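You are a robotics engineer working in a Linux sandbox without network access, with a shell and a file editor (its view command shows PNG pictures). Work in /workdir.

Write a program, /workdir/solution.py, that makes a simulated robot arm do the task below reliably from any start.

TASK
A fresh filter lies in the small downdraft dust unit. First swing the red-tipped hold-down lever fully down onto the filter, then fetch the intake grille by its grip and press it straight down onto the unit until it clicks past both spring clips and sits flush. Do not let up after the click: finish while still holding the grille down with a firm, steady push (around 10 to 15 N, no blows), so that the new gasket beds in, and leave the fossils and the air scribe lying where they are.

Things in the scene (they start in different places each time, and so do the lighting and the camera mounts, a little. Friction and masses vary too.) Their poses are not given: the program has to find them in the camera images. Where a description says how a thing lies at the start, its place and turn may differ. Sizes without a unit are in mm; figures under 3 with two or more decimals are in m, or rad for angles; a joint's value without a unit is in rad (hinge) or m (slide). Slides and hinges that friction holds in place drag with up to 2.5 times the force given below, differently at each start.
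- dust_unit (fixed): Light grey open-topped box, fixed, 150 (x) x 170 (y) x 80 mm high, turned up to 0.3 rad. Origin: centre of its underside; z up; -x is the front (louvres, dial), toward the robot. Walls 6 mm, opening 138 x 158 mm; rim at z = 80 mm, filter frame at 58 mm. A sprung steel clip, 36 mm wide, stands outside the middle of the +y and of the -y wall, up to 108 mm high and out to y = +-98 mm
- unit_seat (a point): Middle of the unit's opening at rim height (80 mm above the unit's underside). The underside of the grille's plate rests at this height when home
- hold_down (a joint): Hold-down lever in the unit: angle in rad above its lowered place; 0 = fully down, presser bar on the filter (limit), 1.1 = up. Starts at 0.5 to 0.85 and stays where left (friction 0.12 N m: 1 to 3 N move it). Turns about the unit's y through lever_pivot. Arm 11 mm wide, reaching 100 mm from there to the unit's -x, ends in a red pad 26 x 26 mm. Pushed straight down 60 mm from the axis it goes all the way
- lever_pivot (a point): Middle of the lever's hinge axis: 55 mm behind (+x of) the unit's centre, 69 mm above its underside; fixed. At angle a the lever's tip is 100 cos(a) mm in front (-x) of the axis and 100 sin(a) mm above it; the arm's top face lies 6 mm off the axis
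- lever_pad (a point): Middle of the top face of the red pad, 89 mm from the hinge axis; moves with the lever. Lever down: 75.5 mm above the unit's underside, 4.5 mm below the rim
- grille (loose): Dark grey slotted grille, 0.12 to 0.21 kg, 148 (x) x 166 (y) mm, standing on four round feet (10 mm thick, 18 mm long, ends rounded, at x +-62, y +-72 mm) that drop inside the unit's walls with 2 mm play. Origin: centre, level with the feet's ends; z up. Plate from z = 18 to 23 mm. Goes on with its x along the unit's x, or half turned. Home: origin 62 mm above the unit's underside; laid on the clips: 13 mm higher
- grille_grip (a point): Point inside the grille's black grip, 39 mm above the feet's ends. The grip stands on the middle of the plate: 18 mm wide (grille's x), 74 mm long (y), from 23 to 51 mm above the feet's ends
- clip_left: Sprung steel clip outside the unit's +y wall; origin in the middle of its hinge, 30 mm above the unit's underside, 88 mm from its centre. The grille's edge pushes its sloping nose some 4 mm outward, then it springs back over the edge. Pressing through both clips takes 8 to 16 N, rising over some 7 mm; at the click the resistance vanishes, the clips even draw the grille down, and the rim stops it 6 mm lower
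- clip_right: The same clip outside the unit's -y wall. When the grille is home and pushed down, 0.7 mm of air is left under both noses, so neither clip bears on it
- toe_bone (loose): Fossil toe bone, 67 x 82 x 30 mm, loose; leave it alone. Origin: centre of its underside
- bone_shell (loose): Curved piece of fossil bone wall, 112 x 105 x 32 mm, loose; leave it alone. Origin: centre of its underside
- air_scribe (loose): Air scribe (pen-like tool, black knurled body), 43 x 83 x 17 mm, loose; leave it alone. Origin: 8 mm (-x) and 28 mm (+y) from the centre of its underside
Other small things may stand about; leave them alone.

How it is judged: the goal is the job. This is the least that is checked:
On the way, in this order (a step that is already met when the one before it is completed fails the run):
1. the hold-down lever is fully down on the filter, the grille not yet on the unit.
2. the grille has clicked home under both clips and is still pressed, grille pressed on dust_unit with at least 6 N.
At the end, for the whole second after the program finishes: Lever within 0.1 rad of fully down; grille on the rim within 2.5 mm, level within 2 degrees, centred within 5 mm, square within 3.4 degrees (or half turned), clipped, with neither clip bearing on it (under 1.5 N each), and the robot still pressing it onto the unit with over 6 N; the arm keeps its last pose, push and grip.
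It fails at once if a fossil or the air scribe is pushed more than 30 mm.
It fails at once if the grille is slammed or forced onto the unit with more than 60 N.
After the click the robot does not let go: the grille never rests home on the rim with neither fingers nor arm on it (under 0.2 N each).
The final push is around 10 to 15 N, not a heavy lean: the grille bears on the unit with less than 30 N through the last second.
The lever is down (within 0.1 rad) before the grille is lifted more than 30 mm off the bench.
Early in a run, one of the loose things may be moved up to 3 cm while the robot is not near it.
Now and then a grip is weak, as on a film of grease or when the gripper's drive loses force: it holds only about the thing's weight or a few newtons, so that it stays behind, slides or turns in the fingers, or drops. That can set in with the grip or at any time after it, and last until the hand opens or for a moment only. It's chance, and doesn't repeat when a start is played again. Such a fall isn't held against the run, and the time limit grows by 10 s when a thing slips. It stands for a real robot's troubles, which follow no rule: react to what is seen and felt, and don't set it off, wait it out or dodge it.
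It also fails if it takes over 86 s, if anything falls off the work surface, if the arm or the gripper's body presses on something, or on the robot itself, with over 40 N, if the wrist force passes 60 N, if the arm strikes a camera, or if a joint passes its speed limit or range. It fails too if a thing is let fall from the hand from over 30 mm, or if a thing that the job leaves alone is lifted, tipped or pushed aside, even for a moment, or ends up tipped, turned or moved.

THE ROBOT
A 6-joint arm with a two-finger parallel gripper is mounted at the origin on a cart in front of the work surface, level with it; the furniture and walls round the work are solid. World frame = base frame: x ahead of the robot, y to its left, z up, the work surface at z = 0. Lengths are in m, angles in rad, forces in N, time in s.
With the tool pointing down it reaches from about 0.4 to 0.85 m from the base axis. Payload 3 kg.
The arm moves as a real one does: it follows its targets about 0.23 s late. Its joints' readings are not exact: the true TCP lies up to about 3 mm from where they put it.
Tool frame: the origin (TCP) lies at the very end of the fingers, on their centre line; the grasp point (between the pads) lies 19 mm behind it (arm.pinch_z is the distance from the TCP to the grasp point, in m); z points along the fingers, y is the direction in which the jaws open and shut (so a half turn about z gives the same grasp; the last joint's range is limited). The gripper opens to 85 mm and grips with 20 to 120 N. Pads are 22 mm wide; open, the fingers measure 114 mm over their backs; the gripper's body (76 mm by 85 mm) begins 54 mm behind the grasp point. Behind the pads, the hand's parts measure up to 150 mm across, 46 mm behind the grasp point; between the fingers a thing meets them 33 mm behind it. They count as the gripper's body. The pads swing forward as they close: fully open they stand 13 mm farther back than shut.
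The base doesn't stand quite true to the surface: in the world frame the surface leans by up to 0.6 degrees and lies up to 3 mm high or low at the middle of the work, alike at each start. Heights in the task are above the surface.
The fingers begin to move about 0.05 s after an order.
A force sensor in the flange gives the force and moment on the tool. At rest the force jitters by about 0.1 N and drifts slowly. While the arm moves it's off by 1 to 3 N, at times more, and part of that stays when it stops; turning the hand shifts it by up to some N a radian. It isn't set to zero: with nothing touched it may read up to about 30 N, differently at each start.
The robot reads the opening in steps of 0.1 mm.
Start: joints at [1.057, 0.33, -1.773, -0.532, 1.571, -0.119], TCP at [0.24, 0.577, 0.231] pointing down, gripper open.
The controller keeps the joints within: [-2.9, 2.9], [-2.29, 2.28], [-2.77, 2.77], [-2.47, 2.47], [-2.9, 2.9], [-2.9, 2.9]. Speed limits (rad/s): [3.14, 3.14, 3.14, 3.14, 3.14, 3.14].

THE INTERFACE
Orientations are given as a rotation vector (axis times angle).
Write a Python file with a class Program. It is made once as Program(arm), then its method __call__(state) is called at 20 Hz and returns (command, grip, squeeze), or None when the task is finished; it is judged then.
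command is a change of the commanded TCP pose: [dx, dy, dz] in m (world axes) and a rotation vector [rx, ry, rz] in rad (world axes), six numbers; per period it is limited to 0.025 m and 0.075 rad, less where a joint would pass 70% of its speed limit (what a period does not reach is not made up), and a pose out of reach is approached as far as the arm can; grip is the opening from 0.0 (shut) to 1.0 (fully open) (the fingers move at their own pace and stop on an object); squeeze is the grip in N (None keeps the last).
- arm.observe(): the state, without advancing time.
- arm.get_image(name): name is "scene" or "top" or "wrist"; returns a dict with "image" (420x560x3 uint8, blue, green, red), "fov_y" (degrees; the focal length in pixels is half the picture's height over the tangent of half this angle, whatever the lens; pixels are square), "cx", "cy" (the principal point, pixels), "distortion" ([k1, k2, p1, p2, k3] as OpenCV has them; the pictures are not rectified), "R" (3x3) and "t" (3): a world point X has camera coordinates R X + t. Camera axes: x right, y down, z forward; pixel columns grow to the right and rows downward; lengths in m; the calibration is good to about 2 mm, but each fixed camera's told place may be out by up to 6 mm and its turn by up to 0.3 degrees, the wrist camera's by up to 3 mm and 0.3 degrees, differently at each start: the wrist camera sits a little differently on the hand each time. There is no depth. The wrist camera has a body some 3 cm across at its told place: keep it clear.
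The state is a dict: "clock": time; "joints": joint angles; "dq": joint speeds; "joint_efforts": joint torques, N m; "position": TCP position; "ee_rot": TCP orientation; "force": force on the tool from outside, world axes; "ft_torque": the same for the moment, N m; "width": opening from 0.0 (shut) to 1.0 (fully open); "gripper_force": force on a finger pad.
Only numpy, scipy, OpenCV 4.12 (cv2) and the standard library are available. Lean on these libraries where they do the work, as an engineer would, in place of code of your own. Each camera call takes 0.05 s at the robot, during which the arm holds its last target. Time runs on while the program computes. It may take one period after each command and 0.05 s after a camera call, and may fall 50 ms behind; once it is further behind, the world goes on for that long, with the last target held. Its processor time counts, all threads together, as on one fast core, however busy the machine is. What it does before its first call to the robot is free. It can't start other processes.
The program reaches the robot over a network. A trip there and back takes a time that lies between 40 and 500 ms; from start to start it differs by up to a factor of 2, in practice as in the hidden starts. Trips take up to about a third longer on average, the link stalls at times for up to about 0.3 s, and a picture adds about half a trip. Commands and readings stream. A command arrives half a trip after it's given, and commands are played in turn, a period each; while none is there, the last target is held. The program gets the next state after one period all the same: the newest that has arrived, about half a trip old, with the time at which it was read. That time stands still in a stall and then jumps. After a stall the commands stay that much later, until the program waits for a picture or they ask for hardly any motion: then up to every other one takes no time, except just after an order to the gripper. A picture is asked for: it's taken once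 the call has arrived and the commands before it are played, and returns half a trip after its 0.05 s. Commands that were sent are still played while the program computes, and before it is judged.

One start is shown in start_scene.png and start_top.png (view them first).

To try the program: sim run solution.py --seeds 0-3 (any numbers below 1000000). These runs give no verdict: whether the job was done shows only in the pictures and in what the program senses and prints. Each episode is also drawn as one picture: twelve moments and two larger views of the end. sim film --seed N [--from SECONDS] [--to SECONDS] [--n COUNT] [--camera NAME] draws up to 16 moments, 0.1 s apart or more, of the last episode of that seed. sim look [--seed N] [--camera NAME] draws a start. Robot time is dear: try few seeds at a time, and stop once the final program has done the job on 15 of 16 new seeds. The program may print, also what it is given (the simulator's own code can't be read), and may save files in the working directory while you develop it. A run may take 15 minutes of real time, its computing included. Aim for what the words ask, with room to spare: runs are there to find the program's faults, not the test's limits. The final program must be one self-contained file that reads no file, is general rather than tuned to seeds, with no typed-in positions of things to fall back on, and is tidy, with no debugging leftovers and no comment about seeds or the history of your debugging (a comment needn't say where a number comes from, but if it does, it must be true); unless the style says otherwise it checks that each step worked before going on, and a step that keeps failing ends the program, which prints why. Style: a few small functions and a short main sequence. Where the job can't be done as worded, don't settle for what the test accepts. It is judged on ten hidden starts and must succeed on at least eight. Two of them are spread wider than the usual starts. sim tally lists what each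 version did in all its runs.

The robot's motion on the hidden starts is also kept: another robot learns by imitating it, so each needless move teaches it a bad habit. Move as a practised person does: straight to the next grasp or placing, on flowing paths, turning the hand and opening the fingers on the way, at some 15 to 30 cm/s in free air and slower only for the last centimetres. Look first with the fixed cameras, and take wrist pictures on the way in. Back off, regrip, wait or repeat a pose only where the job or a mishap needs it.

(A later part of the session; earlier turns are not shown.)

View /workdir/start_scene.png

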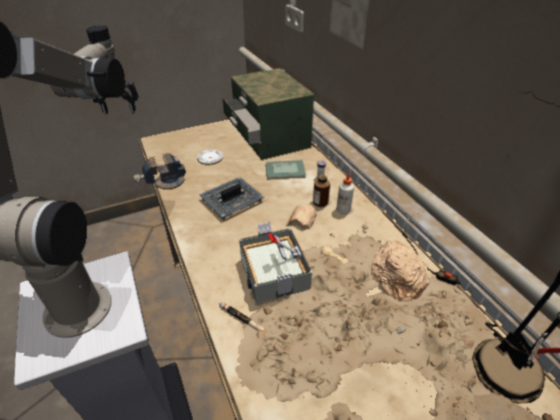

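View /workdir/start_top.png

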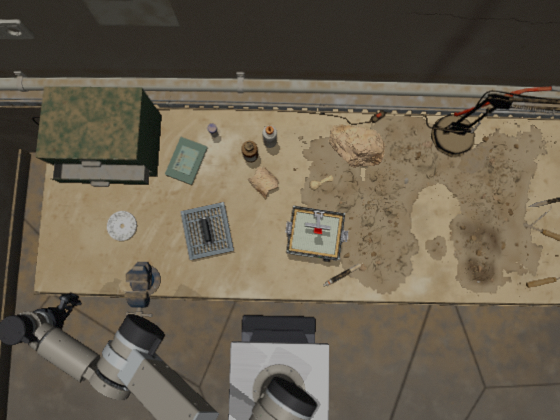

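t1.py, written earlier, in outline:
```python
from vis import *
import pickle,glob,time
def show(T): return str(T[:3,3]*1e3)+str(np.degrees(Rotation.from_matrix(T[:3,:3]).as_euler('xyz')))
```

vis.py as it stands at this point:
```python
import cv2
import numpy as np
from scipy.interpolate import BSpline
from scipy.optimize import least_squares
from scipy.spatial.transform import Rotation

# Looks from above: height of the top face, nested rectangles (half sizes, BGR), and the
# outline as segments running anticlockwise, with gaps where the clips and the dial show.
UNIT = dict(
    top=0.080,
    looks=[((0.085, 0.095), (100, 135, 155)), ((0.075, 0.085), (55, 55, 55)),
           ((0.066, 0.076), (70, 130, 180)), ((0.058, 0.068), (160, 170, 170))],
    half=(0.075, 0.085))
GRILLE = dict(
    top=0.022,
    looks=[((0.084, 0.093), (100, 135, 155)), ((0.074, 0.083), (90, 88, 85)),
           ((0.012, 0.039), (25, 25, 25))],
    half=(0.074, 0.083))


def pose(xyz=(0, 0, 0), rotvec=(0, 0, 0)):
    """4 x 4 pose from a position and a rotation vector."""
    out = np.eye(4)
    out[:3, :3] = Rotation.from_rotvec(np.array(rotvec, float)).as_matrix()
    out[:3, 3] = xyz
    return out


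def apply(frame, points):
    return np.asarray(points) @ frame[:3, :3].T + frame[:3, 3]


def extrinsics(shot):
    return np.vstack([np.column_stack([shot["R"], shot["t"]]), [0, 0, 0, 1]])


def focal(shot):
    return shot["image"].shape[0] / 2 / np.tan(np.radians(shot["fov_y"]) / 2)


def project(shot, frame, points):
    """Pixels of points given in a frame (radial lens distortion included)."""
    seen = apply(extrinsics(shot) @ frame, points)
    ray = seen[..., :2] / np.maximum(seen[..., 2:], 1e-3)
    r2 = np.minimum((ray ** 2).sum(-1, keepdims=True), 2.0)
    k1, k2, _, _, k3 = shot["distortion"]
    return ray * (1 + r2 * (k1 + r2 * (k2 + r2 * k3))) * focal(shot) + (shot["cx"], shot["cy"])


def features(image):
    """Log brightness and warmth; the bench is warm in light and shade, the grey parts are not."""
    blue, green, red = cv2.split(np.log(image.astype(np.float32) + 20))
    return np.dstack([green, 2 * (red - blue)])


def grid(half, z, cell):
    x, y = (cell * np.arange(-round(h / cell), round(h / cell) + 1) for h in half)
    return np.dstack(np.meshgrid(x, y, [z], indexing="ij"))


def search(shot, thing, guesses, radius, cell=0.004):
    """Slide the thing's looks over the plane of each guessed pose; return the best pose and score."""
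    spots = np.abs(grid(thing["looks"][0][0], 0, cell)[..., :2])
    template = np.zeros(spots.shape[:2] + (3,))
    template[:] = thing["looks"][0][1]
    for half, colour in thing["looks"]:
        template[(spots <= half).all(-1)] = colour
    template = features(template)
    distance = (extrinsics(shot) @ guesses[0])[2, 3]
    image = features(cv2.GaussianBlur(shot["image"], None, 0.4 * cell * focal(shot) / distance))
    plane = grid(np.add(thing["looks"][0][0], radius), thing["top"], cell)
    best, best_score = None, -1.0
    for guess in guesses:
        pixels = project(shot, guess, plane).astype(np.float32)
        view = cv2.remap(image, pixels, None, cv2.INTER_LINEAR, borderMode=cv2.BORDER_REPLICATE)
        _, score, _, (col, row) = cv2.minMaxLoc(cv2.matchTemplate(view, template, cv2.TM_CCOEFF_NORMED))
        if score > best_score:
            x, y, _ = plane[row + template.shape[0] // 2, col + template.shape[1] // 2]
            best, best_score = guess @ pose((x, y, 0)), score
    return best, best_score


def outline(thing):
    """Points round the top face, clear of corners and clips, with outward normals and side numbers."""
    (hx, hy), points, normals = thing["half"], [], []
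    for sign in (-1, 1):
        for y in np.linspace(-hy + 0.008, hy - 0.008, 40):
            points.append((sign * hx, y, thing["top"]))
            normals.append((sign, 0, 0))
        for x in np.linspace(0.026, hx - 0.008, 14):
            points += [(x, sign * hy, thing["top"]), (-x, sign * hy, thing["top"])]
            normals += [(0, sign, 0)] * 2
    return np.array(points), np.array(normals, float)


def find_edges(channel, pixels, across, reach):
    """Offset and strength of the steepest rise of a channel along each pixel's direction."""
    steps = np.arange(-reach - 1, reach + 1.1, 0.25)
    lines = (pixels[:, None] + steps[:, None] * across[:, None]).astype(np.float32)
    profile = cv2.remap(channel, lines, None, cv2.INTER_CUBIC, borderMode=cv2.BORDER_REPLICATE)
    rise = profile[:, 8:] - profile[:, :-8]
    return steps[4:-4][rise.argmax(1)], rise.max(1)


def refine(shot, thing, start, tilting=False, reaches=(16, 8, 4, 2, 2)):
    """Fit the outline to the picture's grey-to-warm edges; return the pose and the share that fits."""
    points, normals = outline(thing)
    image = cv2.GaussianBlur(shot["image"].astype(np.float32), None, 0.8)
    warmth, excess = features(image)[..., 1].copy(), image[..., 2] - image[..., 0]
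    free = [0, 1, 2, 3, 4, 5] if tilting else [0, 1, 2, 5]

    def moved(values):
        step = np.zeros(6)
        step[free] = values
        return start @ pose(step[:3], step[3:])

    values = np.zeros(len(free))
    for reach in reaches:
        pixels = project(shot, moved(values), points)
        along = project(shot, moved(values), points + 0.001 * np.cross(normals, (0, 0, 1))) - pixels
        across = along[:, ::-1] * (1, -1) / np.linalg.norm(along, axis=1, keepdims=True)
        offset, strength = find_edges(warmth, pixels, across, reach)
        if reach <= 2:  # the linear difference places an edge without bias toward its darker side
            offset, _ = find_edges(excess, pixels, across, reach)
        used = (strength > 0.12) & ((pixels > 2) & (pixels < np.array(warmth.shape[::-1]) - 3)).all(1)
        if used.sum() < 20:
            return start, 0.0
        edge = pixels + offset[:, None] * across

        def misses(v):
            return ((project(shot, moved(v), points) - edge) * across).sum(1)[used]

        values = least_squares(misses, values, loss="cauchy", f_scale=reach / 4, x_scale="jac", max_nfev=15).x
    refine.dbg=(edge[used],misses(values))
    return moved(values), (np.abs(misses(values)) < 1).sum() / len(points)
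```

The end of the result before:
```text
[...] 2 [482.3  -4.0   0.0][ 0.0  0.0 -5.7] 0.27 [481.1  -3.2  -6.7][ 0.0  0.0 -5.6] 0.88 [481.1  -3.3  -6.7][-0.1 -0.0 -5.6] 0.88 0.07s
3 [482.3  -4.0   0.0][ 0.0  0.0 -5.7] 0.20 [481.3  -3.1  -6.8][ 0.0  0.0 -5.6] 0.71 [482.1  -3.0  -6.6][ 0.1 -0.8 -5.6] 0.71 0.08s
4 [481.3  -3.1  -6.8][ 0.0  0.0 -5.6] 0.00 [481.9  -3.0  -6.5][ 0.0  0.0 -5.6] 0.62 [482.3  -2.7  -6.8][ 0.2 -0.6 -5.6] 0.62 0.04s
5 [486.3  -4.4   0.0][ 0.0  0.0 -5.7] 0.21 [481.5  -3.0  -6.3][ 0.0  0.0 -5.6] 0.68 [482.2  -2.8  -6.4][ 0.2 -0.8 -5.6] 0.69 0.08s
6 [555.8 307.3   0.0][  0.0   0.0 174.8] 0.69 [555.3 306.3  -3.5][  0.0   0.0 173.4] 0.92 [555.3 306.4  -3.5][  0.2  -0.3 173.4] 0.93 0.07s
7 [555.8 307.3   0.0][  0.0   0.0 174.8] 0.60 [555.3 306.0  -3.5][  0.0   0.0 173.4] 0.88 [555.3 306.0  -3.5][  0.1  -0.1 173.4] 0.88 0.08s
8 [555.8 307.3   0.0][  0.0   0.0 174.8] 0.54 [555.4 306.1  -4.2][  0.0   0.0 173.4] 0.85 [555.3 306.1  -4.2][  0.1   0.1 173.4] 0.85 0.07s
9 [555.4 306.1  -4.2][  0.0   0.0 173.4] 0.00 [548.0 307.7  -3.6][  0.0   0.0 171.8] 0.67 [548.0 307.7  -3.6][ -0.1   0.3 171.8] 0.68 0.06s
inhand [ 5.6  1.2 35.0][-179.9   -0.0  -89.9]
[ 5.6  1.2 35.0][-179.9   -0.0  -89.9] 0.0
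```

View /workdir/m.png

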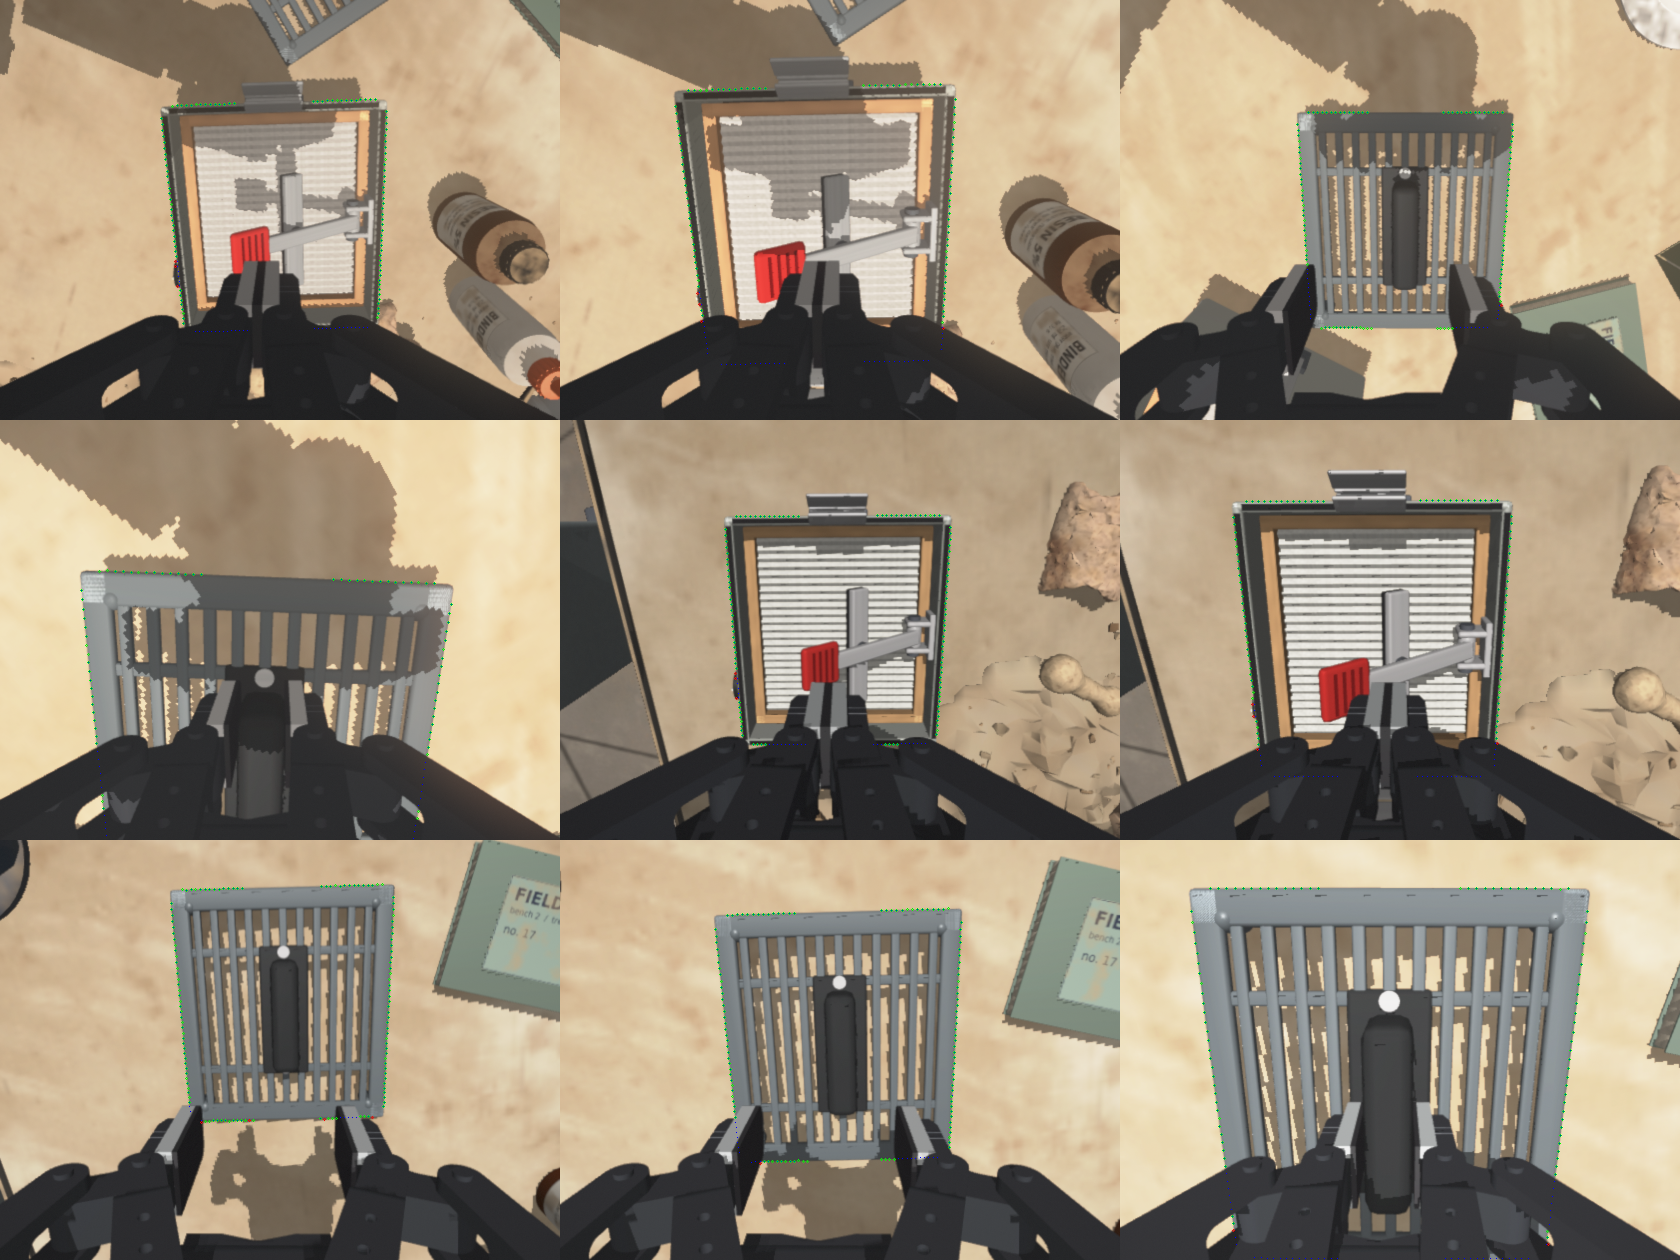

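```bash
cd /workdir; for s in $(seq 10 33); do sim look --seed $s --camera top >/dev/null; done; ls pics | tr '\n' ' '
cat > t2.py <<'E'
from t1 import *
import vis
R=[pickle.load(open(f,'rb')) for f in sorted(glob.glob('d/p1_*'))]
d0=R[0][1][0][1]
fs=[f for f in sorted(glob.glob('pics/look_*'),key=lambda s:int(s[10:-4])) if int(f[10:-4]) not in(7,8)]
UNIT['top']=.0775
UNIT['looks']=[((0.079, 0.089), (100, 135, 155)), ((0.075, 0.085), (55, 55, 55)),((0.067, 0.077), (70, 130, 180)), ((0.059, 0.069), (150, 160, 160)),((.012,.012),(30,30,160))]
o=[]
for f in fs:
    d=dict(d0,image=cv2.imread(f));s_=''
    im=d['image'].copy()
    for th,ya in((UNIT,np.arange(-.7,.71,.1)),(GRILLE,np.arange(0,np.pi,.13))):
        G=[pose((.55,.15,0),(0,0,a)) for a in ya]
        T,s=search(d,th,G,.45,.005)
        e=d['image'].copy();px=project(d,T,outline(th)[0]);cv2.fillConvexPoly(e,cv2.convexHull(px.astype(np.int32)),(100,135,155))
        cv2.polylines(im,[cv2.convexHull(px.astype(np.int32))],True,(0,255,0))
        s_+=show(T)+' %.2f/%.2f '%(s,search(dict(d,image=e),th,G,.45,.005)[1])
    print(s_);o.append(im[100:320,80:400])
cv2.imwrite('m.png',np.vstack([np.hstack(o[i:i+5]) for i in range(0,30,5)]))
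for l,sh in R:
    u,s=search(sh[0][1],UNIT,[pose((.55,.15,0),(0,0,a)) for a in np.arange(-.7,.71,.1)],.45,.005)
    for i in(1,2,3):
        T,s=search(sh[i][1],UNIT,[u@pose(rotvec=(0,0,a)) for a in np.arange(-.2,.21,.05)],.04);print(show(T),s)
E
python3 t2.py
```

View /workdir/m.png

```text
film_4_1.png film_4_2.png look_1.png look_10.png look_11.png look_12.png look_13.png look_14.png look_15.png look_16.png look_17.png look_18.png look_19.png look_2.png look_20.png look_21.png look_22.png look_23.png look_24.png look_25.png look_26.png look_27.png look_28.png look_29.png look_3.png look_30.png look_31.png look_32.png look_4.png look_5.png look_6.png look_7.png look_8.png look_9.png [523.2  17.7   0.0][  0.0   0.0 -11.5] 0.76/0.30 [500.0 430.0   0.0][0.0 0.0 0.0] 0.78/0.51 
[603.5  74.9   0.0][ 0.0  0.0 22.9] 0.75/0.30 [527.6 300.4   0.0][ 0.0  0.0 52.1] 0.80/0.49 
[469.4  -2.7   0.0][ 0.0  0.0 -5.7] 0.67/0.27 [525.1 285.3   0.0][  0.0   0.0 171.3] 0.75/0.51 
[497.6 -44.3   0.0][ 0.0  0.0 11.5] 0.53/0.31 [503.4 368.7   0.0][ 0.0  0.0 22.3] 0.86/0.49 
[422.6  32.1   0.0][ 0.0  0.0 -5.7] 0.74/0.26 [468.6 457.4   0.0][  0.0   0.0 141.5] 0.79/0.50 
[565.0 -15.0   0.0][ 0.0  0.0 -0.0] 0.61/0.26 [494.6 292.7   0.0][ 0.0  0.0 59.6] 0.84/0.48 
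[515.6   7.7   0.0][ 0.0  0.0 -5.7] 0.68/0.32 [484.2 346.5   0.0][  0.0   0.0 178.8] 0.82/0.49 
[519.1 -52.9   0.0][  0.0   0.0 -11.5] 0.59/0.31 [451.6 355.1   0.0][  0.0   0.0 149.0] 0.80/0.51 
[520.1   2.2   0.0][ 0.0  0.0 -5.7] 0.69/0.29 [542.6 420.5   0.0][  0.0   0.0 156.4] 0.77/0.48 
[575.0  55.0   0.0][ 0.0  0.0 -0.0] 0.63/0.32 [456.9 252.2   0.0][ 0.0  0.0 29.8] 0.83/0.49 
[547.9 116.5   0.0][ 0.0  0.0 22.9] 0.72/0.32 [374.8 251.8   0.0][  0.0   0.0 134.1] 0.81/0.49 
[534.0 -59.5   0.0][ 0.0  0.0 -5.7] 0.75/0.26 [551.4 291.1   0.0][ 0.0  0.0 22.3] 0.80/0.48 
[545.0  45.0   0.0][ 0.0  0.0 -0.0] 0.72/0.27 [527.6 351.0   0.0][ 0.0  0.0 14.9] 0.86/0.49 
[460.5 -60.0   0.0][0.0 0.0 5.7] 0.60/0.29 [480.0 400.0   0.0][0.0 0.0 0.0] 0.82/0.50 
[498.7  39.6   0.0][ 0.0  0.0 -5.7] 0.68/0.31 [425.2 282.5   0.0][ 0.0  0.0 22.3] 0.81/0.49 
[465.9  63.0   0.0][ 0.0  0.0 -5.7] 0.65/0.29 [512.9 337.8   0.0][  0.0   0.0 171.3] 0.79/0.48 
[489.4  71.4   0.0][ 0.0  0.0 11.5] 0.58/0.27 [395.5 270.6   0.0][  0.0   0.0 104.3] 0.72/0.46 
[411.1 -32.0   0.0][ 0.0  0.0 -5.7] 0.68/0.27 [526.2 333.5   0.0][  0.0   0.0 149.0] 0.86/0.48 
[519.0   0.9   0.0][ 0.0  0.0 11.5] 0.70/0.27 [505.0 415.0   0.0][0.0 0.0 0.0] 0.81/0.49 
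[437.0 -24.6   0.0][ 0.0  0.0 -5.7] 0.66/0.32 [620.4 247.5   0.0][ 0.0  0.0 37.2] 0.79/0.52 
[474.9  -3.3   0.0][0.0 0.0 5.7] 0.68/0.24 [526.0 333.4   0.0][0.0 0.0 7.4] 0.84/0.49 
[430.0 -85.0   0.0][ 0.0  0.0 -0.0] 0.47/0.29 [525.8 264.5   0.0][ 0.0  0.0 81.9] 0.79/0.48 
[421.3 -93.9   0.0][ 0.0  0.0 17.2] 0.71/0.31 [478.5 227.5   0.0][ 0.0  0.0 37.2] 0.84/0.49 
[595.0 -90.0   0.0][ 0.0  0.0 -0.0] 0.57/0.29 [429.8 283.3   0.0][  0.0   0.0 119.2] 0.85/0.49 
[400.1 190.6   0.0][  0.0   0.0 -11.5] 0.46/0.31 [496.2 471.5   0.0][ 0.0  0.0 67.0] 0.84/0.49 
[385.0 -90.0   0.0][ 0.0  0.0 -0.0] 0.52/0.32 [395.3 252.6   0.0][  0.0   0.0 119.2] 0.81/0.49 
[461.3 -41.4   0.0][ 0.0  0.0 11.5] 0.69/0.27 [501.7 221.5   0.0][  0.0   0.0 134.1] 0.79/0.47 
[ 466.5 -119.7    0.0][0.0 0.0 5.7] 0.62/0.27 [502.9 204.6   0.0][ 0.0  0.0 74.5] 0.82/0.48 
[465.0 -70.0   0.0][ 0.0  0.0 -0.0] 0.73/0.27 [448.7 319.9   0.0][  0.0   0.0 141.5] 0.82/0.49 
[400.0  20.0   0.0][ 0.0  0.0 -0.0] 0.69/0.29 [416.0 259.8   0.0][ 0.0  0.0 96.8] 0.85/0.48 
[599.6  42.9   0.0][ 0.0  0.0 22.9] 0.25498586893081665
[599.6  42.9   0.0][ 0.0  0.0 22.9] 0.2840579152107239
[595.8  38.8   0.0][ 0.0  0.0 28.6] 0.20388787984848022
[466.2 -18.6   0.0][  0.0   0.0 -17.2] 0.32990288734436035
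[466.2 -18.6   0.0][  0.0   0.0 -17.2] 0.3434310257434845
[460.8 -19.2   0.0][ 0.0  0.0 -0.0] 0.24991650879383087
```

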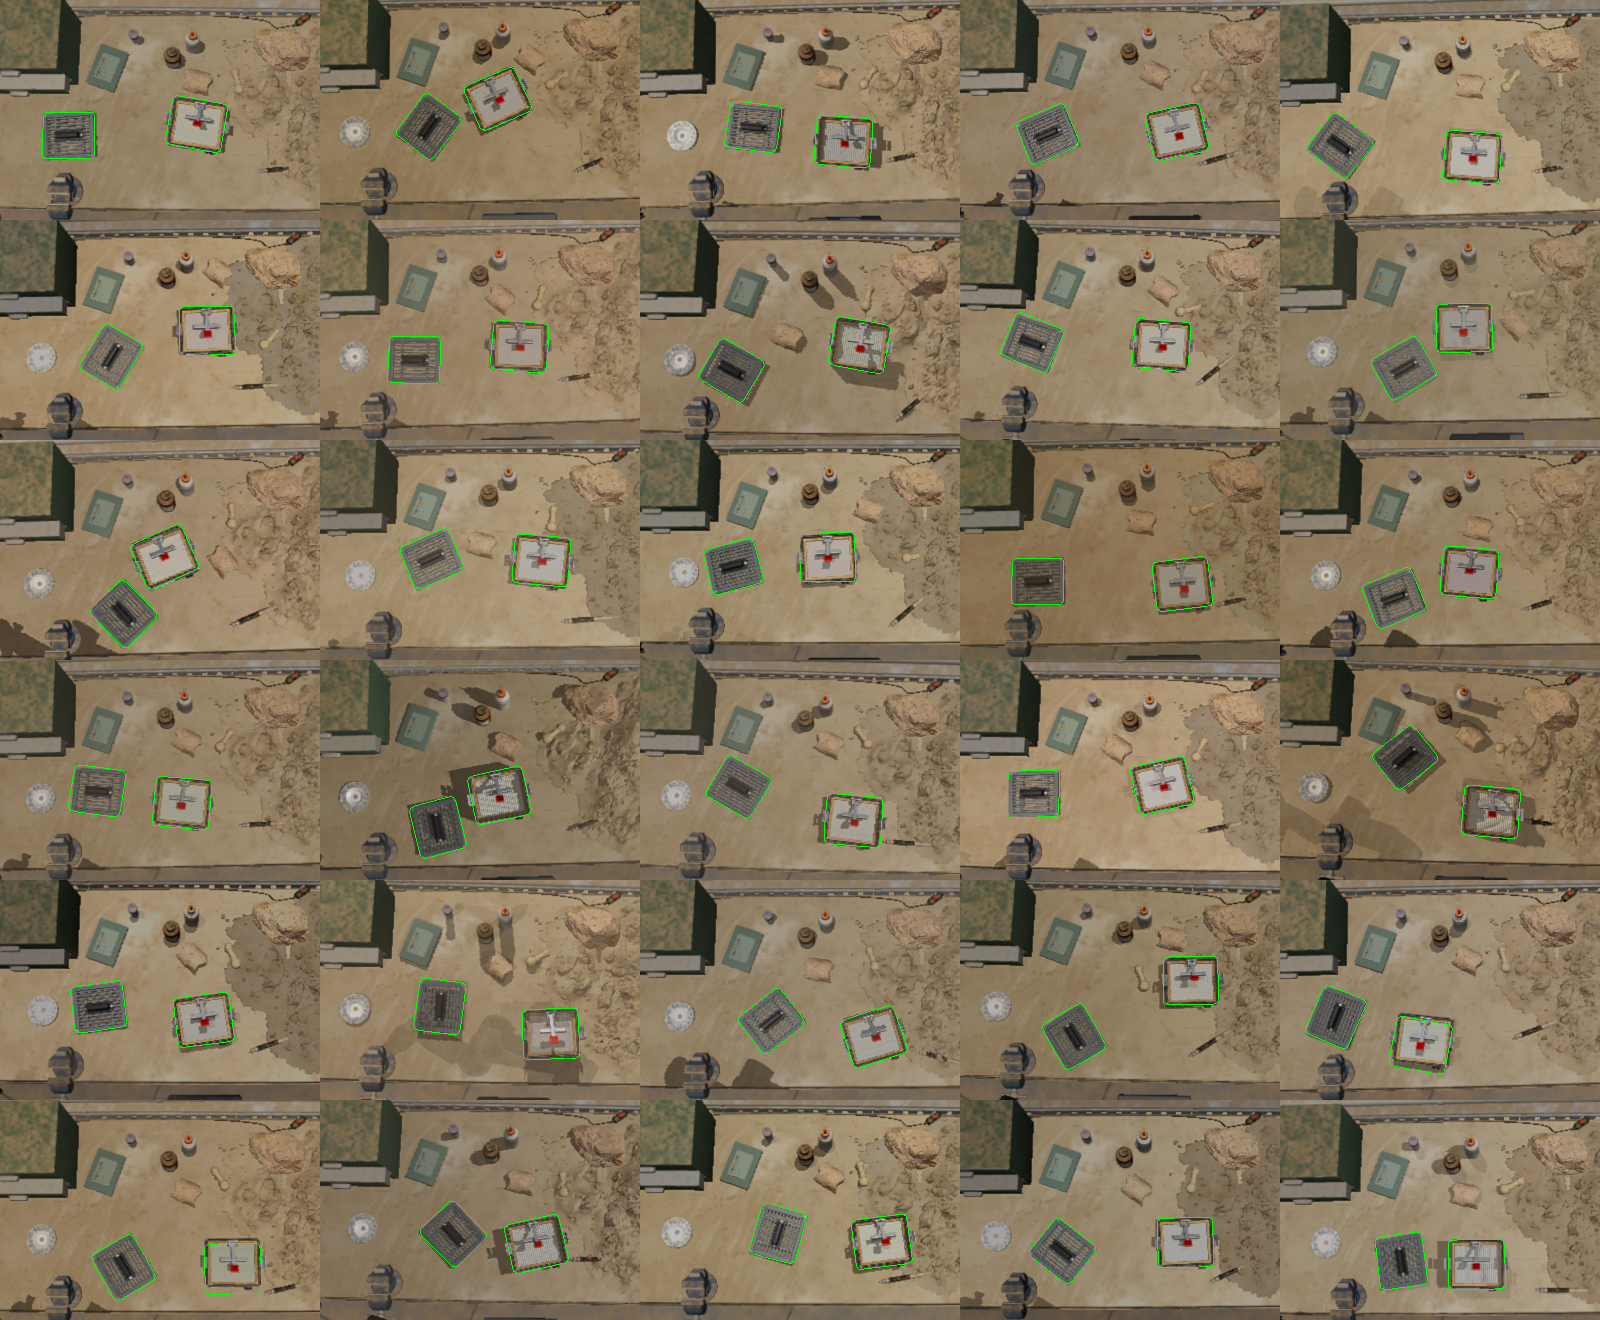

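```bash
cd /workdir; cat > solution.py <<'E'
"""Swing the dust unit's hold-down lever down, then click the grille home and keep it pressed.

Poses are 4 x 4 matrices in the world frame; lengths in m, forces in N. Steps that move the
robot are generators that yield one command per control period.
"""
from collections import deque

import cv2
import numpy as np
from scipy.interpolate import BSpline
from scipy.optimize import least_squares
from scipy.spatial.transform import Rotation

DT = 0.05
SPEED, ACCELERATION = 0.28, 0.9
TURN_RADIUS = 0.21      # path length that one radian of hand turn counts for
STIFFNESS = 20e3        # N/m, arm against a rigid stop
SQUEEZE = 40.0
PUSH = 13.0
STROKE = 0.085          # full opening of the gripper
OPENING = 0.045         # opening on the way to the grip
TRIES = 4

# Heights above the unit's underside.
PAD_DOWN = 0.0755
GRILLE_HOME = 0.062
CLEAR = 0.130           # passes over the clips

# Each thing: half size and height of its outline, and its looks from above as nested
# rectangles (half size, blue-green-red).
BENCH = (100, 135, 155)
UNIT = dict(half=(0.075, 0.085), top=0.0775, looks=[
    ((0.083, 0.093), BENCH), ((0.075, 0.085), (55, 55, 55)),
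    ((0.063, 0.076), (70, 130, 180)), ((0.055, 0.068), (130, 140, 140))])
UNIT_FROM_AFAR = dict(UNIT, looks=[
    ((0.079, 0.089), BENCH), ((0.075, 0.085), (55, 55, 55)), ((0.067, 0.077), (70, 130, 180)),
    ((0.059, 0.069), (150, 160, 160)), ((0.012, 0.012), (30, 30, 160))])
GRILLE = dict(half=(0.074, 0.083), top=0.0215, looks=[
    ((0.084, 0.093), BENCH), ((0.074, 0.083), (90, 88, 85)), ((0.012, 0.039), (25, 25, 25))])


class Failure(Exception):
    """The job cannot go on."""


class Mishap(Exception):
    """The grille has to be fetched again."""


# ---------------------------------------------------------------- geometry

def pose(xyz=(0, 0, 0), rotvec=(0, 0, 0)):
    out = np.eye(4)
    out[:3, :3] = Rotation.from_rotvec(np.array(rotvec, float)).as_matrix()
    out[:3, 3] = xyz
    return out


def turn(angle):
    return pose(rotvec=(0, 0, angle))


def hand_at(x, y, z):
    """Hand pose in a thing's frame: fingers down, jaws along its x, camera on its +y side."""
    return pose((x, y, z), np.pi * np.sqrt([0.5, 0.5, 0]))


def at_height(frame, z):
    out = frame.copy()
    out[2, 3] = z
    return out


def raised(frame, dz):
    return at_height(frame, frame[2, 3] + dz)


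def yaw(frame):
    return np.arctan2(frame[1, 0], frame[0, 0])


def tilt(frame):
    return np.arccos(min(abs(frame[2, 2]), 1.0))


def levelled(frame):
    return pose(frame[:3, 3], (0, 0, yaw(frame)))


def difference(a, b):
    """Shift and rotation vector, in world axes, that take pose a to pose b."""
    return np.r_[b[:3, 3] - a[:3, 3], Rotation.from_matrix(b[:3, :3] @ a[:3, :3].T).as_rotvec()]


def displaced(frame, step):
    out = pose(rotvec=step[3:]) @ frame
    out[:3, 3] = frame[:3, 3] + step[:3]
    return out


def path(poses, end_speed):
    """One pose per period along a smooth curve that has the given poses as its control polygon."""
    control = np.array([difference(poses[0], p) for p in poses])
    degree = min(2, len(poses) - 1)
    knots = np.pad(np.linspace(0, 1, len(poses) - degree + 1), degree, "edge")
    curve = BSpline(knots, control, degree)(np.linspace(0, 1, 200))
    pieces = np.diff(curve, axis=0) * np.repeat([1, TURN_RADIUS], 3)
    length = np.r_[0, np.cumsum(np.linalg.norm(pieces, axis=1))]
    done = speed = 0.0
    while done < length[-1]:
        braking = np.sqrt(end_speed ** 2 + ACCELERATION * (length[-1] - done))
        speed = min(SPEED, speed + ACCELERATION * DT, braking)
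        done += speed * DT
        yield displaced(poses[0], np.array([np.interp(done, length, c) for c in curve.T]))


def swing_point(angle):
    """Hand pose in the unit's frame with the shut fingers' front edge on the lever's pad."""
    radius, face, finger = 0.091, 0.0065, 0.007
    return hand_at(0.055 - radius * np.cos(angle) + face * np.sin(angle) + finger, 0,
                   0.069 + radius * np.sin(angle) + face * np.cos(angle))


def handy_side(grille, unit):
    """Of the grille's two equal poses, the one needing least hand turn within the last joint's range."""
    bearing = np.arctan2(grille[1, 3], grille[0, 3])
    middle = min(yaw(unit), bearing - 0.55)
    return grille if np.cos(yaw(grille) - middle) >= 0 else grille @ turn(np.pi)


# ---------------------------------------------------------------- vision

def extrinsics(shot):
    return np.vstack([np.column_stack([shot["R"], shot["t"]]), [0, 0, 0, 1]])


def focal(shot):
    return shot["image"].shape[0] / 2 / np.tan(np.radians(shot["fov_y"]) / 2)


def project(shot, frame, points):
    """Pixels of points given in a frame, with the lens's radial distortion."""
    to_camera = extrinsics(shot) @ frame
    seen = points @ to_camera[:3, :3].T + to_camera[:3, 3]
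    ray = seen[..., :2] / np.maximum(seen[..., 2:], 1e-3)
    r2 = np.minimum((ray ** 2).sum(-1, keepdims=True), 2.0)
    k1, k2, _, _, k3 = shot["distortion"]
    return ray * (1 + r2 * (k1 + r2 * (k2 + r2 * k3))) * focal(shot) + (shot["cx"], shot["cy"])


def features(image):
    """Log brightness and warmth; the bench is warm in light and shade, the grey parts are not."""
    blue, green, red = cv2.split(np.log(image.astype(np.float32) + 20))
    return np.dstack([green, 2 * (red - blue)])


def grid(half, z, cell):
    x, y = (cell * np.arange(-round(h / cell), round(h / cell) + 1) for h in half)
    return np.dstack(np.meshgrid(x, y, [z], indexing="ij"))


def search(shot, thing, guesses, radius, cell=0.005):
    """Slide the thing's looks over the plane of each guessed pose; return the best pose and score."""
    extent = thing["looks"][0][0]
    spots = np.abs(grid(extent, 0, cell)[..., :2])
    template = np.full(spots.shape[:2] + (3,), BENCH)
    for half, colour in thing["looks"]:
        template[(spots <= half).all(-1)] = colour
    template = features(template)
    distance = (extrinsics(shot) @ guesses[0])[2, 3]
    image = features(cv2.GaussianBlur(shot["image"], None, 0.4 * cell * focal(shot) / distance))
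    plane = grid(np.add(extent, radius), thing["top"], cell)
    found = []
    for guess in guesses:
        view = cv2.remap(image, project(shot, guess, plane).astype(np.float32), None,
                         cv2.INTER_LINEAR, borderMode=cv2.BORDER_REPLICATE)
        _, score, _, (col, row) = cv2.minMaxLoc(cv2.matchTemplate(view, template, cv2.TM_CCOEFF_NORMED))
        x, y, _ = plane[row + template.shape[0] // 2, col + template.shape[1] // 2]
        found.append((guess @ pose((x, y, 0)), score))
    return max(found, key=lambda f: f[1])


def survey(shot, thing, yaws):
    """Search the whole bench within reach."""
    return search(shot, thing, [pose((0.55, 0.15, 0)) @ turn(a) for a in yaws], 0.42)


def outline(thing):
    """Points round the thing's top, clear of corners and clips, and the outline's direction there."""
    (hx, hy), points, tangents = thing["half"], [], []
    for sign in (-1, 1):
        for y in np.linspace(-hy + 0.008, hy - 0.008, 40):
            points.append((sign * hx, y, thing["top"]))
            tangents.append((0, -sign, 0))
        for x in np.linspace(0.026, hx - 0.008, 14):
            points += [(x, sign * hy, thing["top"]), (-x, sign * hy, thing["top"])]
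            tangents += [(sign, 0, 0)] * 2
    return np.array(points), np.array(tangents)


def steepest_rise(channel, pixels, across, reach):
    """Offset and size of the steepest rise of a channel along a short line through each pixel."""
    steps = np.arange(-reach - 1, reach + 1.1, 0.25)
    lines = (pixels[:, None] + steps[:, None] * across[:, None]).astype(np.float32)
    profile = cv2.remap(channel, lines, None, cv2.INTER_CUBIC, borderMode=cv2.BORDER_REPLICATE)
    rise = profile[:, 8:] - profile[:, :-8]
    return steps[4:-4][rise.argmax(1)], rise.max(1)


def fit(shot, thing, start, tilting=False, reaches=(20, 10, 4, 2, 2)):
    """Fit the outline to grey-to-warm edges; return the pose and the share of the outline seen."""
    points, tangents = outline(thing)
    image = cv2.GaussianBlur(shot["image"].astype(np.float32), None, 0.8)
    warmth, red_over_blue = features(image)[..., 1].copy(), image[..., 2] - image[..., 0]
    axes = np.eye(6) if tilting else np.eye(6)[[0, 1, 2, 5]]

    def moved(values):
        return start @ pose(*np.split(values @ axes, 2))

    def misses(values):
        return ((project(shot, moved(values), points) - edge) * across).sum(1)[used]

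    values = np.zeros(len(axes))
    for reach in reaches:
        pixels = project(shot, moved(values), points)
        along = project(shot, moved(values), points + 0.001 * tangents) - pixels
        across = along[:, ::-1] * (1, -1) / np.linalg.norm(along, axis=1, keepdims=True)
        offset, rise = steepest_rise(warmth, pixels, across, reach)
        if reach <= 2:  # a linear channel does not pull the edge toward its darker side
            offset, _ = steepest_rise(red_over_blue, pixels, across, reach)
        edge = pixels + offset[:, None] * across
        used = (rise > 0.12) & ((pixels > 2) & (pixels < np.array(warmth.shape[::-1]) - 3)).all(1)
        if used.sum() < 20:
            return start, 0.0
        values = least_squares(misses, values, loss="cauchy", f_scale=reach / 4,
                               x_scale="jac", max_nfev=15).x
    return moved(values), (np.abs(misses(values)) < 1).sum() / len(points)


def fit_grille(shot, start):
    """Fit the grille freely, but take it as level where its tilt is too small to tell."""
    grille, seen = fit(shot, GRILLE, start, tilting=True)
    if tilt(grille) < np.radians(1.5):
        return fit(shot, GRILLE, levelled(grille), reaches=(4, 2, 2))
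    return grille, seen


# ---------------------------------------------------------------- the job

class Program:
    def __init__(self, arm):
        self.arm = arm
        self.opening = STROKE
        self.forces = deque(maxlen=7)
        self.steps = self.job()

    def __call__(self, state):
        self.state = state
        self.hand = pose(state["position"], state["ee_rot"])
        self.forces.append(state["force"])
        try:
            return next(self.steps), self.opening / STROKE, SQUEEZE
        except StopIteration:
            print("Done: the grille is home and pressed.")
        except Failure as why:
            print("Gave up:", why)
        return None

    def job(self):
        self.target = self.hand
        grille = self.survey_bench()
        yield from self.lower_lever()
        for _ in range(TRIES):
            try:
                grille = yield from self.look_at_grille(grille)
                yield from self.grasp(grille)
                yield from self.carry()
                yield from self.seat()
                return
            except Mishap as why:
                print("Fetching the grille again:", why)
                grille = self.hand @ self.in_hand
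        raise Failure(f"the grille is not home after {TRIES} tries")

    # Moving and sensing

    def command(self, target):
        step, self.target = difference(self.target, target), target
        return step

    def glide(self, *poses, end_speed=0.0):
        for target in path([self.target, *poses], end_speed):
            yield self.command(target)

    def hold(self, seconds):
        for _ in range(round(seconds / DT)):
            yield np.zeros(6)

    def steady_force(self):
        return np.median(self.forces, axis=0)

    def holding(self):
        return 0.012 < self.state["width"] * STROKE < 0.026

    # Steps

    def survey_bench(self):
        """Find unit and grille roughly from above, and note how the wrist camera sits on the hand."""
        self.hand_in_camera = extrinsics(self.arm.get_image("wrist")) @ self.hand
        shot = self.arm.get_image("top")
        self.unit, unit_score = survey(shot, UNIT_FROM_AFAR, np.arange(-0.6, 0.61, 0.1))
        grille, grille_score = survey(shot, GRILLE, np.arange(0, np.pi, 0.15))
        if unit_score < 0.33 or grille_score < 0.55:
            raise Failure("the top camera does not show the unit and the grille")
        return grille

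    def look_at_unit(self):
        for _ in range(2):
            shot = self.arm.get_image("wrist")
            rough, _ = search(shot, UNIT, [self.unit @ turn(a) for a in np.arange(-0.15, 0.16, 0.05)], 0.035)
            unit, seen = max((fit(shot, UNIT, start) for start in (rough, self.unit)), key=lambda f: f[1])
            if seen > 0.45:
                return unit
        raise Failure("the wrist camera does not show the unit")

    def lower_lever(self):
        """Swing the lever down by its pad, and feel for its stop."""
        self.opening = 0.0
        view = self.unit @ hand_at(0.025, 0, 0.185)
        yield from self.glide(at_height(view, self.target[2, 3] - 0.02), view)
        self.unit = self.look_at_unit()
        free = self.steady_force()[2]
        arc = [self.unit @ swing_point(a) for a in np.linspace(0.95, 0.04, 6)]
        yield from self.glide(*arc, end_speed=0.01)
        closer, seen = fit(self.arm.get_image("wrist"), UNIT, self.unit, reaches=(6, 2, 2))
        if seen > 0.4:
            self.unit = closer
        stop = self.unit[2, 3] + PAD_DOWN
        while self.state["force"][2] - free < 9:
            if self.hand[2, 3] < stop - 0.008:
                raise Failure("the fingers have missed the lever")
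            # Leading the arm by little limits the force, however late the readings are.
            z = max(self.target[2, 3] - 0.004 * DT, self.hand[2, 3] - 0.0018)
            yield self.command(at_height(self.target, min(z, self.target[2, 3])))
        self.touch_offset = self.hand[2, 3] + 0.0003 - stop  # felt height less seen height
        if self.touch_offset > 0.007:
            raise Failure("the lever sticks before it is down")

    def look_at_grille(self, guess):
        self.opening = 0.0
        guess = handy_side(at_height(levelled(guess), self.unit[2, 3]), self.unit)
        view = guess @ hand_at(0, 0, CLEAR)
        top = at_height(self.target, max(self.target[2, 3], view[2, 3] + 0.015))
        lead = displaced(top, 0.25 * difference(top, at_height(view, top[2, 3])))
        for command in self.glide(top, lead, view):
            if self.target[2, 3] > self.unit[2, 3] + 0.11:
                self.opening = OPENING
            yield command
        shot = self.arm.get_image("wrist")
        rough, _ = search(shot, GRILLE, [guess @ turn(a) for a in np.arange(-0.5, 0.51, 0.1)], 0.06)
        grille, seen = fit_grille(shot, rough)
        if seen < 0.45:
            raise Failure("the wrist camera does not show the grille")
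        return grille

    def grasp(self, grille):
        """Take the grip with the fingertips just above the plate."""
        grip = raised(grille @ hand_at(0, 0, 0.024), self.touch_offset)
        self.in_hand = np.linalg.inv(grip) @ grille
        yield from self.glide(grip @ pose((0, 0, -0.06)), grip @ pose((0, 0, -0.03)), grip)
        yield from self.hold(0.1)
        self.opening = 0.0
        for _ in range(round(1.8 / DT)):
            yield np.zeros(6)
            if self.holding() and self.state["gripper_force"] > 0.7 * SQUEEZE:
                return
        raise Mishap("the fingers have no firm hold")

    def seated_hand(self):
        """Where the hand is when the grille, as it sits in the fingers, is home."""
        return self.unit @ pose((0, 0, GRILLE_HOME)) @ np.linalg.inv(self.in_hand)

    def carry(self):
        """Lift the grille clear, then turn it on the way to just short of the unit."""
        view = displaced(self.seated_hand(), np.r_[self.unit[:3, :3] @ (0, 0.012, 0.055), 0, 0, 0])
        top = at_height(self.target, view[2, 3] + 0.025)
        across = difference(top, at_height(view, top[2, 3]))
        across[3:] = 0
        lead = displaced(top, across * min(0.3, 0.04 / np.linalg.norm(across)))
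        late = raised(displaced(view, -0.15 * across), 0.015)
        for command in self.glide(top, lead, late, view):
            if not self.holding():
                raise Mishap("it slipped out of the fingers")
            yield command

    def look_in_hand(self):
        """Measure how the grille sits in the fingers; return its pose."""
        shot = self.arm.get_image("wrist")
        hand = np.linalg.inv(extrinsics(shot)) @ self.hand_in_camera
        grille, seen = fit_grille(shot, hand @ self.in_hand)
        if seen < 0.35:
            raise Mishap("it is not seen in the fingers")
        self.in_hand = np.linalg.inv(hand) @ grille
        return grille

    def seat(self):
        self.look_in_hand()
        home = self.seated_hand()
        yield from self.glide(raised(home, 0.04), raised(home, 0.03), raised(home, 0.02), end_speed=0.014)
        free = self.steady_force()
        yield from self.press_through(home, free)
        yield from self.bed_in(free)
        self.look_in_hand()
        yield from self.hold(0.2)

    def press_through(self, home, free):
        end = home[2, 3] + 0.001
        for _ in range(round(4 / DT)):
            if self.state["force"][2] - free[2] > 26 or self.hand[2, 3] < end + 0.0015:
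                return
            yield self.command(at_height(self.target, max(self.target[2, 3] - 0.014 * DT, end)))

    def bed_in(self, free):
        """Bring the push to its set value, allowing for the steps that are not felt yet."""
        unfelt, errors = deque(maxlen=12), deque(maxlen=10)
        for _ in range(round(8 / DT)):
            errors.append(PUSH - (self.state["force"][2] - free[2]))
            if len(errors) == errors.maxlen and np.abs(errors).max() < 1.2:
                return
            unfelt.append(0.3 * (errors[-1] / STIFFNESS - sum(unfelt)))
            yield self.command(raised(self.target, -unfelt[-1]))
        raise Failure("the push does not settle")
E
cat > wrap.py <<'E'

import pickle,time
_P=Program; _fit=fit
def _show(T): return str(np.round(T[:3,3]*1e3,1))+str(np.round(np.degrees(Rotation.from_matrix(T[:3,:3]).as_euler('xyz')),1))
_ev=[]
def fit(shot,thing,start,**k):
    r=_fit(shot,thing,start,**k); _ev.append('  fit %s %s %.2f'%('U' if thing is UNIT else 'G',_show(r[0]),r[1])); return r
class _Arm:
    def __init__(s,a,o): s.a=a;s.o=o
    def get_image(s,n):
        d=s.a.get_image(n); s.o.shots.append((n,d,len(s.o.log))); return d
    def observe(s): return s.a.observe()
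class Program(_P):
    def __init__(s,arm):
        s.log=[];s.shots=[];s.tail=None;s.raw=arm;super().__init__(_Arm(arm,s))
    def phase(s):
        g=s.steps;n=[]
        while g is not None and getattr(g,'gi_frame',None): n.append(g.gi_code.co_name);g=g.gi_yieldfrom
        return '/'.join(n[1:])
    def __call__(s,st):
        if s.tail is None:
            try: r=super().__call__(st)
            except Exception:
                import traceback;traceback.print_exc();r=None
            if r is None: s.tail=TAIL
            else: r=hook(s,st,r)
        if s.tail is not None:
            r=(np.zeros(6),s.opening/STROKE,None);s.tail-=1
        s.log.append((st,s.target.copy(),s.phase() or 'end',s.opening))
        if s.tail is not None and s.tail<0:
            s.arm.get_image('wrist')
            pickle.dump(dict(log=s.log,shots=s.shots,ev=_ev,unit=getattr(s,'unit',None),inh=getattr(s,'in_hand',None),off=getattr(s,'touch_offset',None),hic=s.hand_in_camera),open('d/r_%d.pkl'%time.time_ns(),'wb'))
            print('id',st['clock'],np.round(s.unit[:3,3]*1e3)); return None
        return r
TAIL=24
def hook(s,st,r): return r
E
cat > an.py <<'E'
import pickle,glob,sys,numpy as np,cv2
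from solution import *
np.set_printoptions(precision=1,suppress=True,linewidth=220,floatmode='fixed')
def show(T): return str(T[:3,3]*1e3)+str(np.degrees(Rotation.from_matrix(T[:3,:3]).as_euler('xyz')))
n=int(sys.argv[1]);verbose=sys.argv[2] if len(sys.argv)>2 else None
ims=[]
for f in sorted(glob.glob('d/r_*'))[-n:]:
    D=pickle.load(open(f,'rb'));L=D['log'];print('==',f,'unit',show(D['unit']),'off',D['off'] and round(D['off']*1e3,1));print('\n'.join(D['ev']))
    ph=None;s=''
    for st,T,p,o in L:
        if p!=ph: s+=' %s@%.1f'%(p,st['clock']);ph=p
    print(s)
    if D['inh'] is not None: print('inhand',show(D['inh']))
    idx=[i for i,l in enumerate(L) if 'press' in l[2]]
    if idx:
        i0=[i for i in idx if i-1 not in idx][-1]
        F0=np.median([l[0]['force'] for l in L[i0-6:i0+1]],0);M0=np.median([l[0]['ft_torque'] for l in L[i0-6:i0+1]],0);R=D['unit'][:3,:3].T
        home=D['unit']@pose((0,0,.062))@np.linalg.inv(D['inh'])
        def row(l):
            st,T,p,o=l;F=st['force']-F0;M=st['ft_torque']-M0+np.cross([0,0,.205],F)
            return '%.2f %-18s cmd %.2f pos %s F %s M(Ncm) %s w %.1f g %.0f'%(st['clock'],p[-18:],(T[2,3]-home[2,3])*1e3,R@(st['position']-home[:3,3])*1e3,R@F,R@M*100,st['width']*85,st['gripper_force'])
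        if verbose and 'p' in verbose:
            for l in L[i0-4::2]: print(row(l))
        else: print('maxFz %.1f'%max(l[0]['force'][2]-F0[2] for l in L[i0:]));print(row(L[-25]));print(row(L[-1]))
    if verbose and 'l' in verbose:
        for st,T,p,o in [l for i,l in enumerate(L) if i%2==0 and i>45 and 'seat' not in l[2] and l[2]!='end']:
            print('%.2f %-22s'%(st['clock'],p),T[:3,3]*1e3,st['position']*1e3,st['force']-L[50][0]['force'],'%.1f %.0f'%(st['width']*85,st['gripper_force']))
    ims+=[x[1]['image'] for x in D['shots'][2:]]
ims=[cv2.resize(i,None,fx=.6,fy=.6,interpolation=cv2.INTER_AREA) for i in ims];ims+=[ims[0]*0]*(-len(ims)%6)
cv2.imwrite('m.png',np.vstack([np.hstack(ims[i:i+6]) for i in range(0,len(ims),6)]))
E
cat solution.py wrap.py > dev.py; sim run dev.py --seeds 1-2; python3 an.py 2 pl
```

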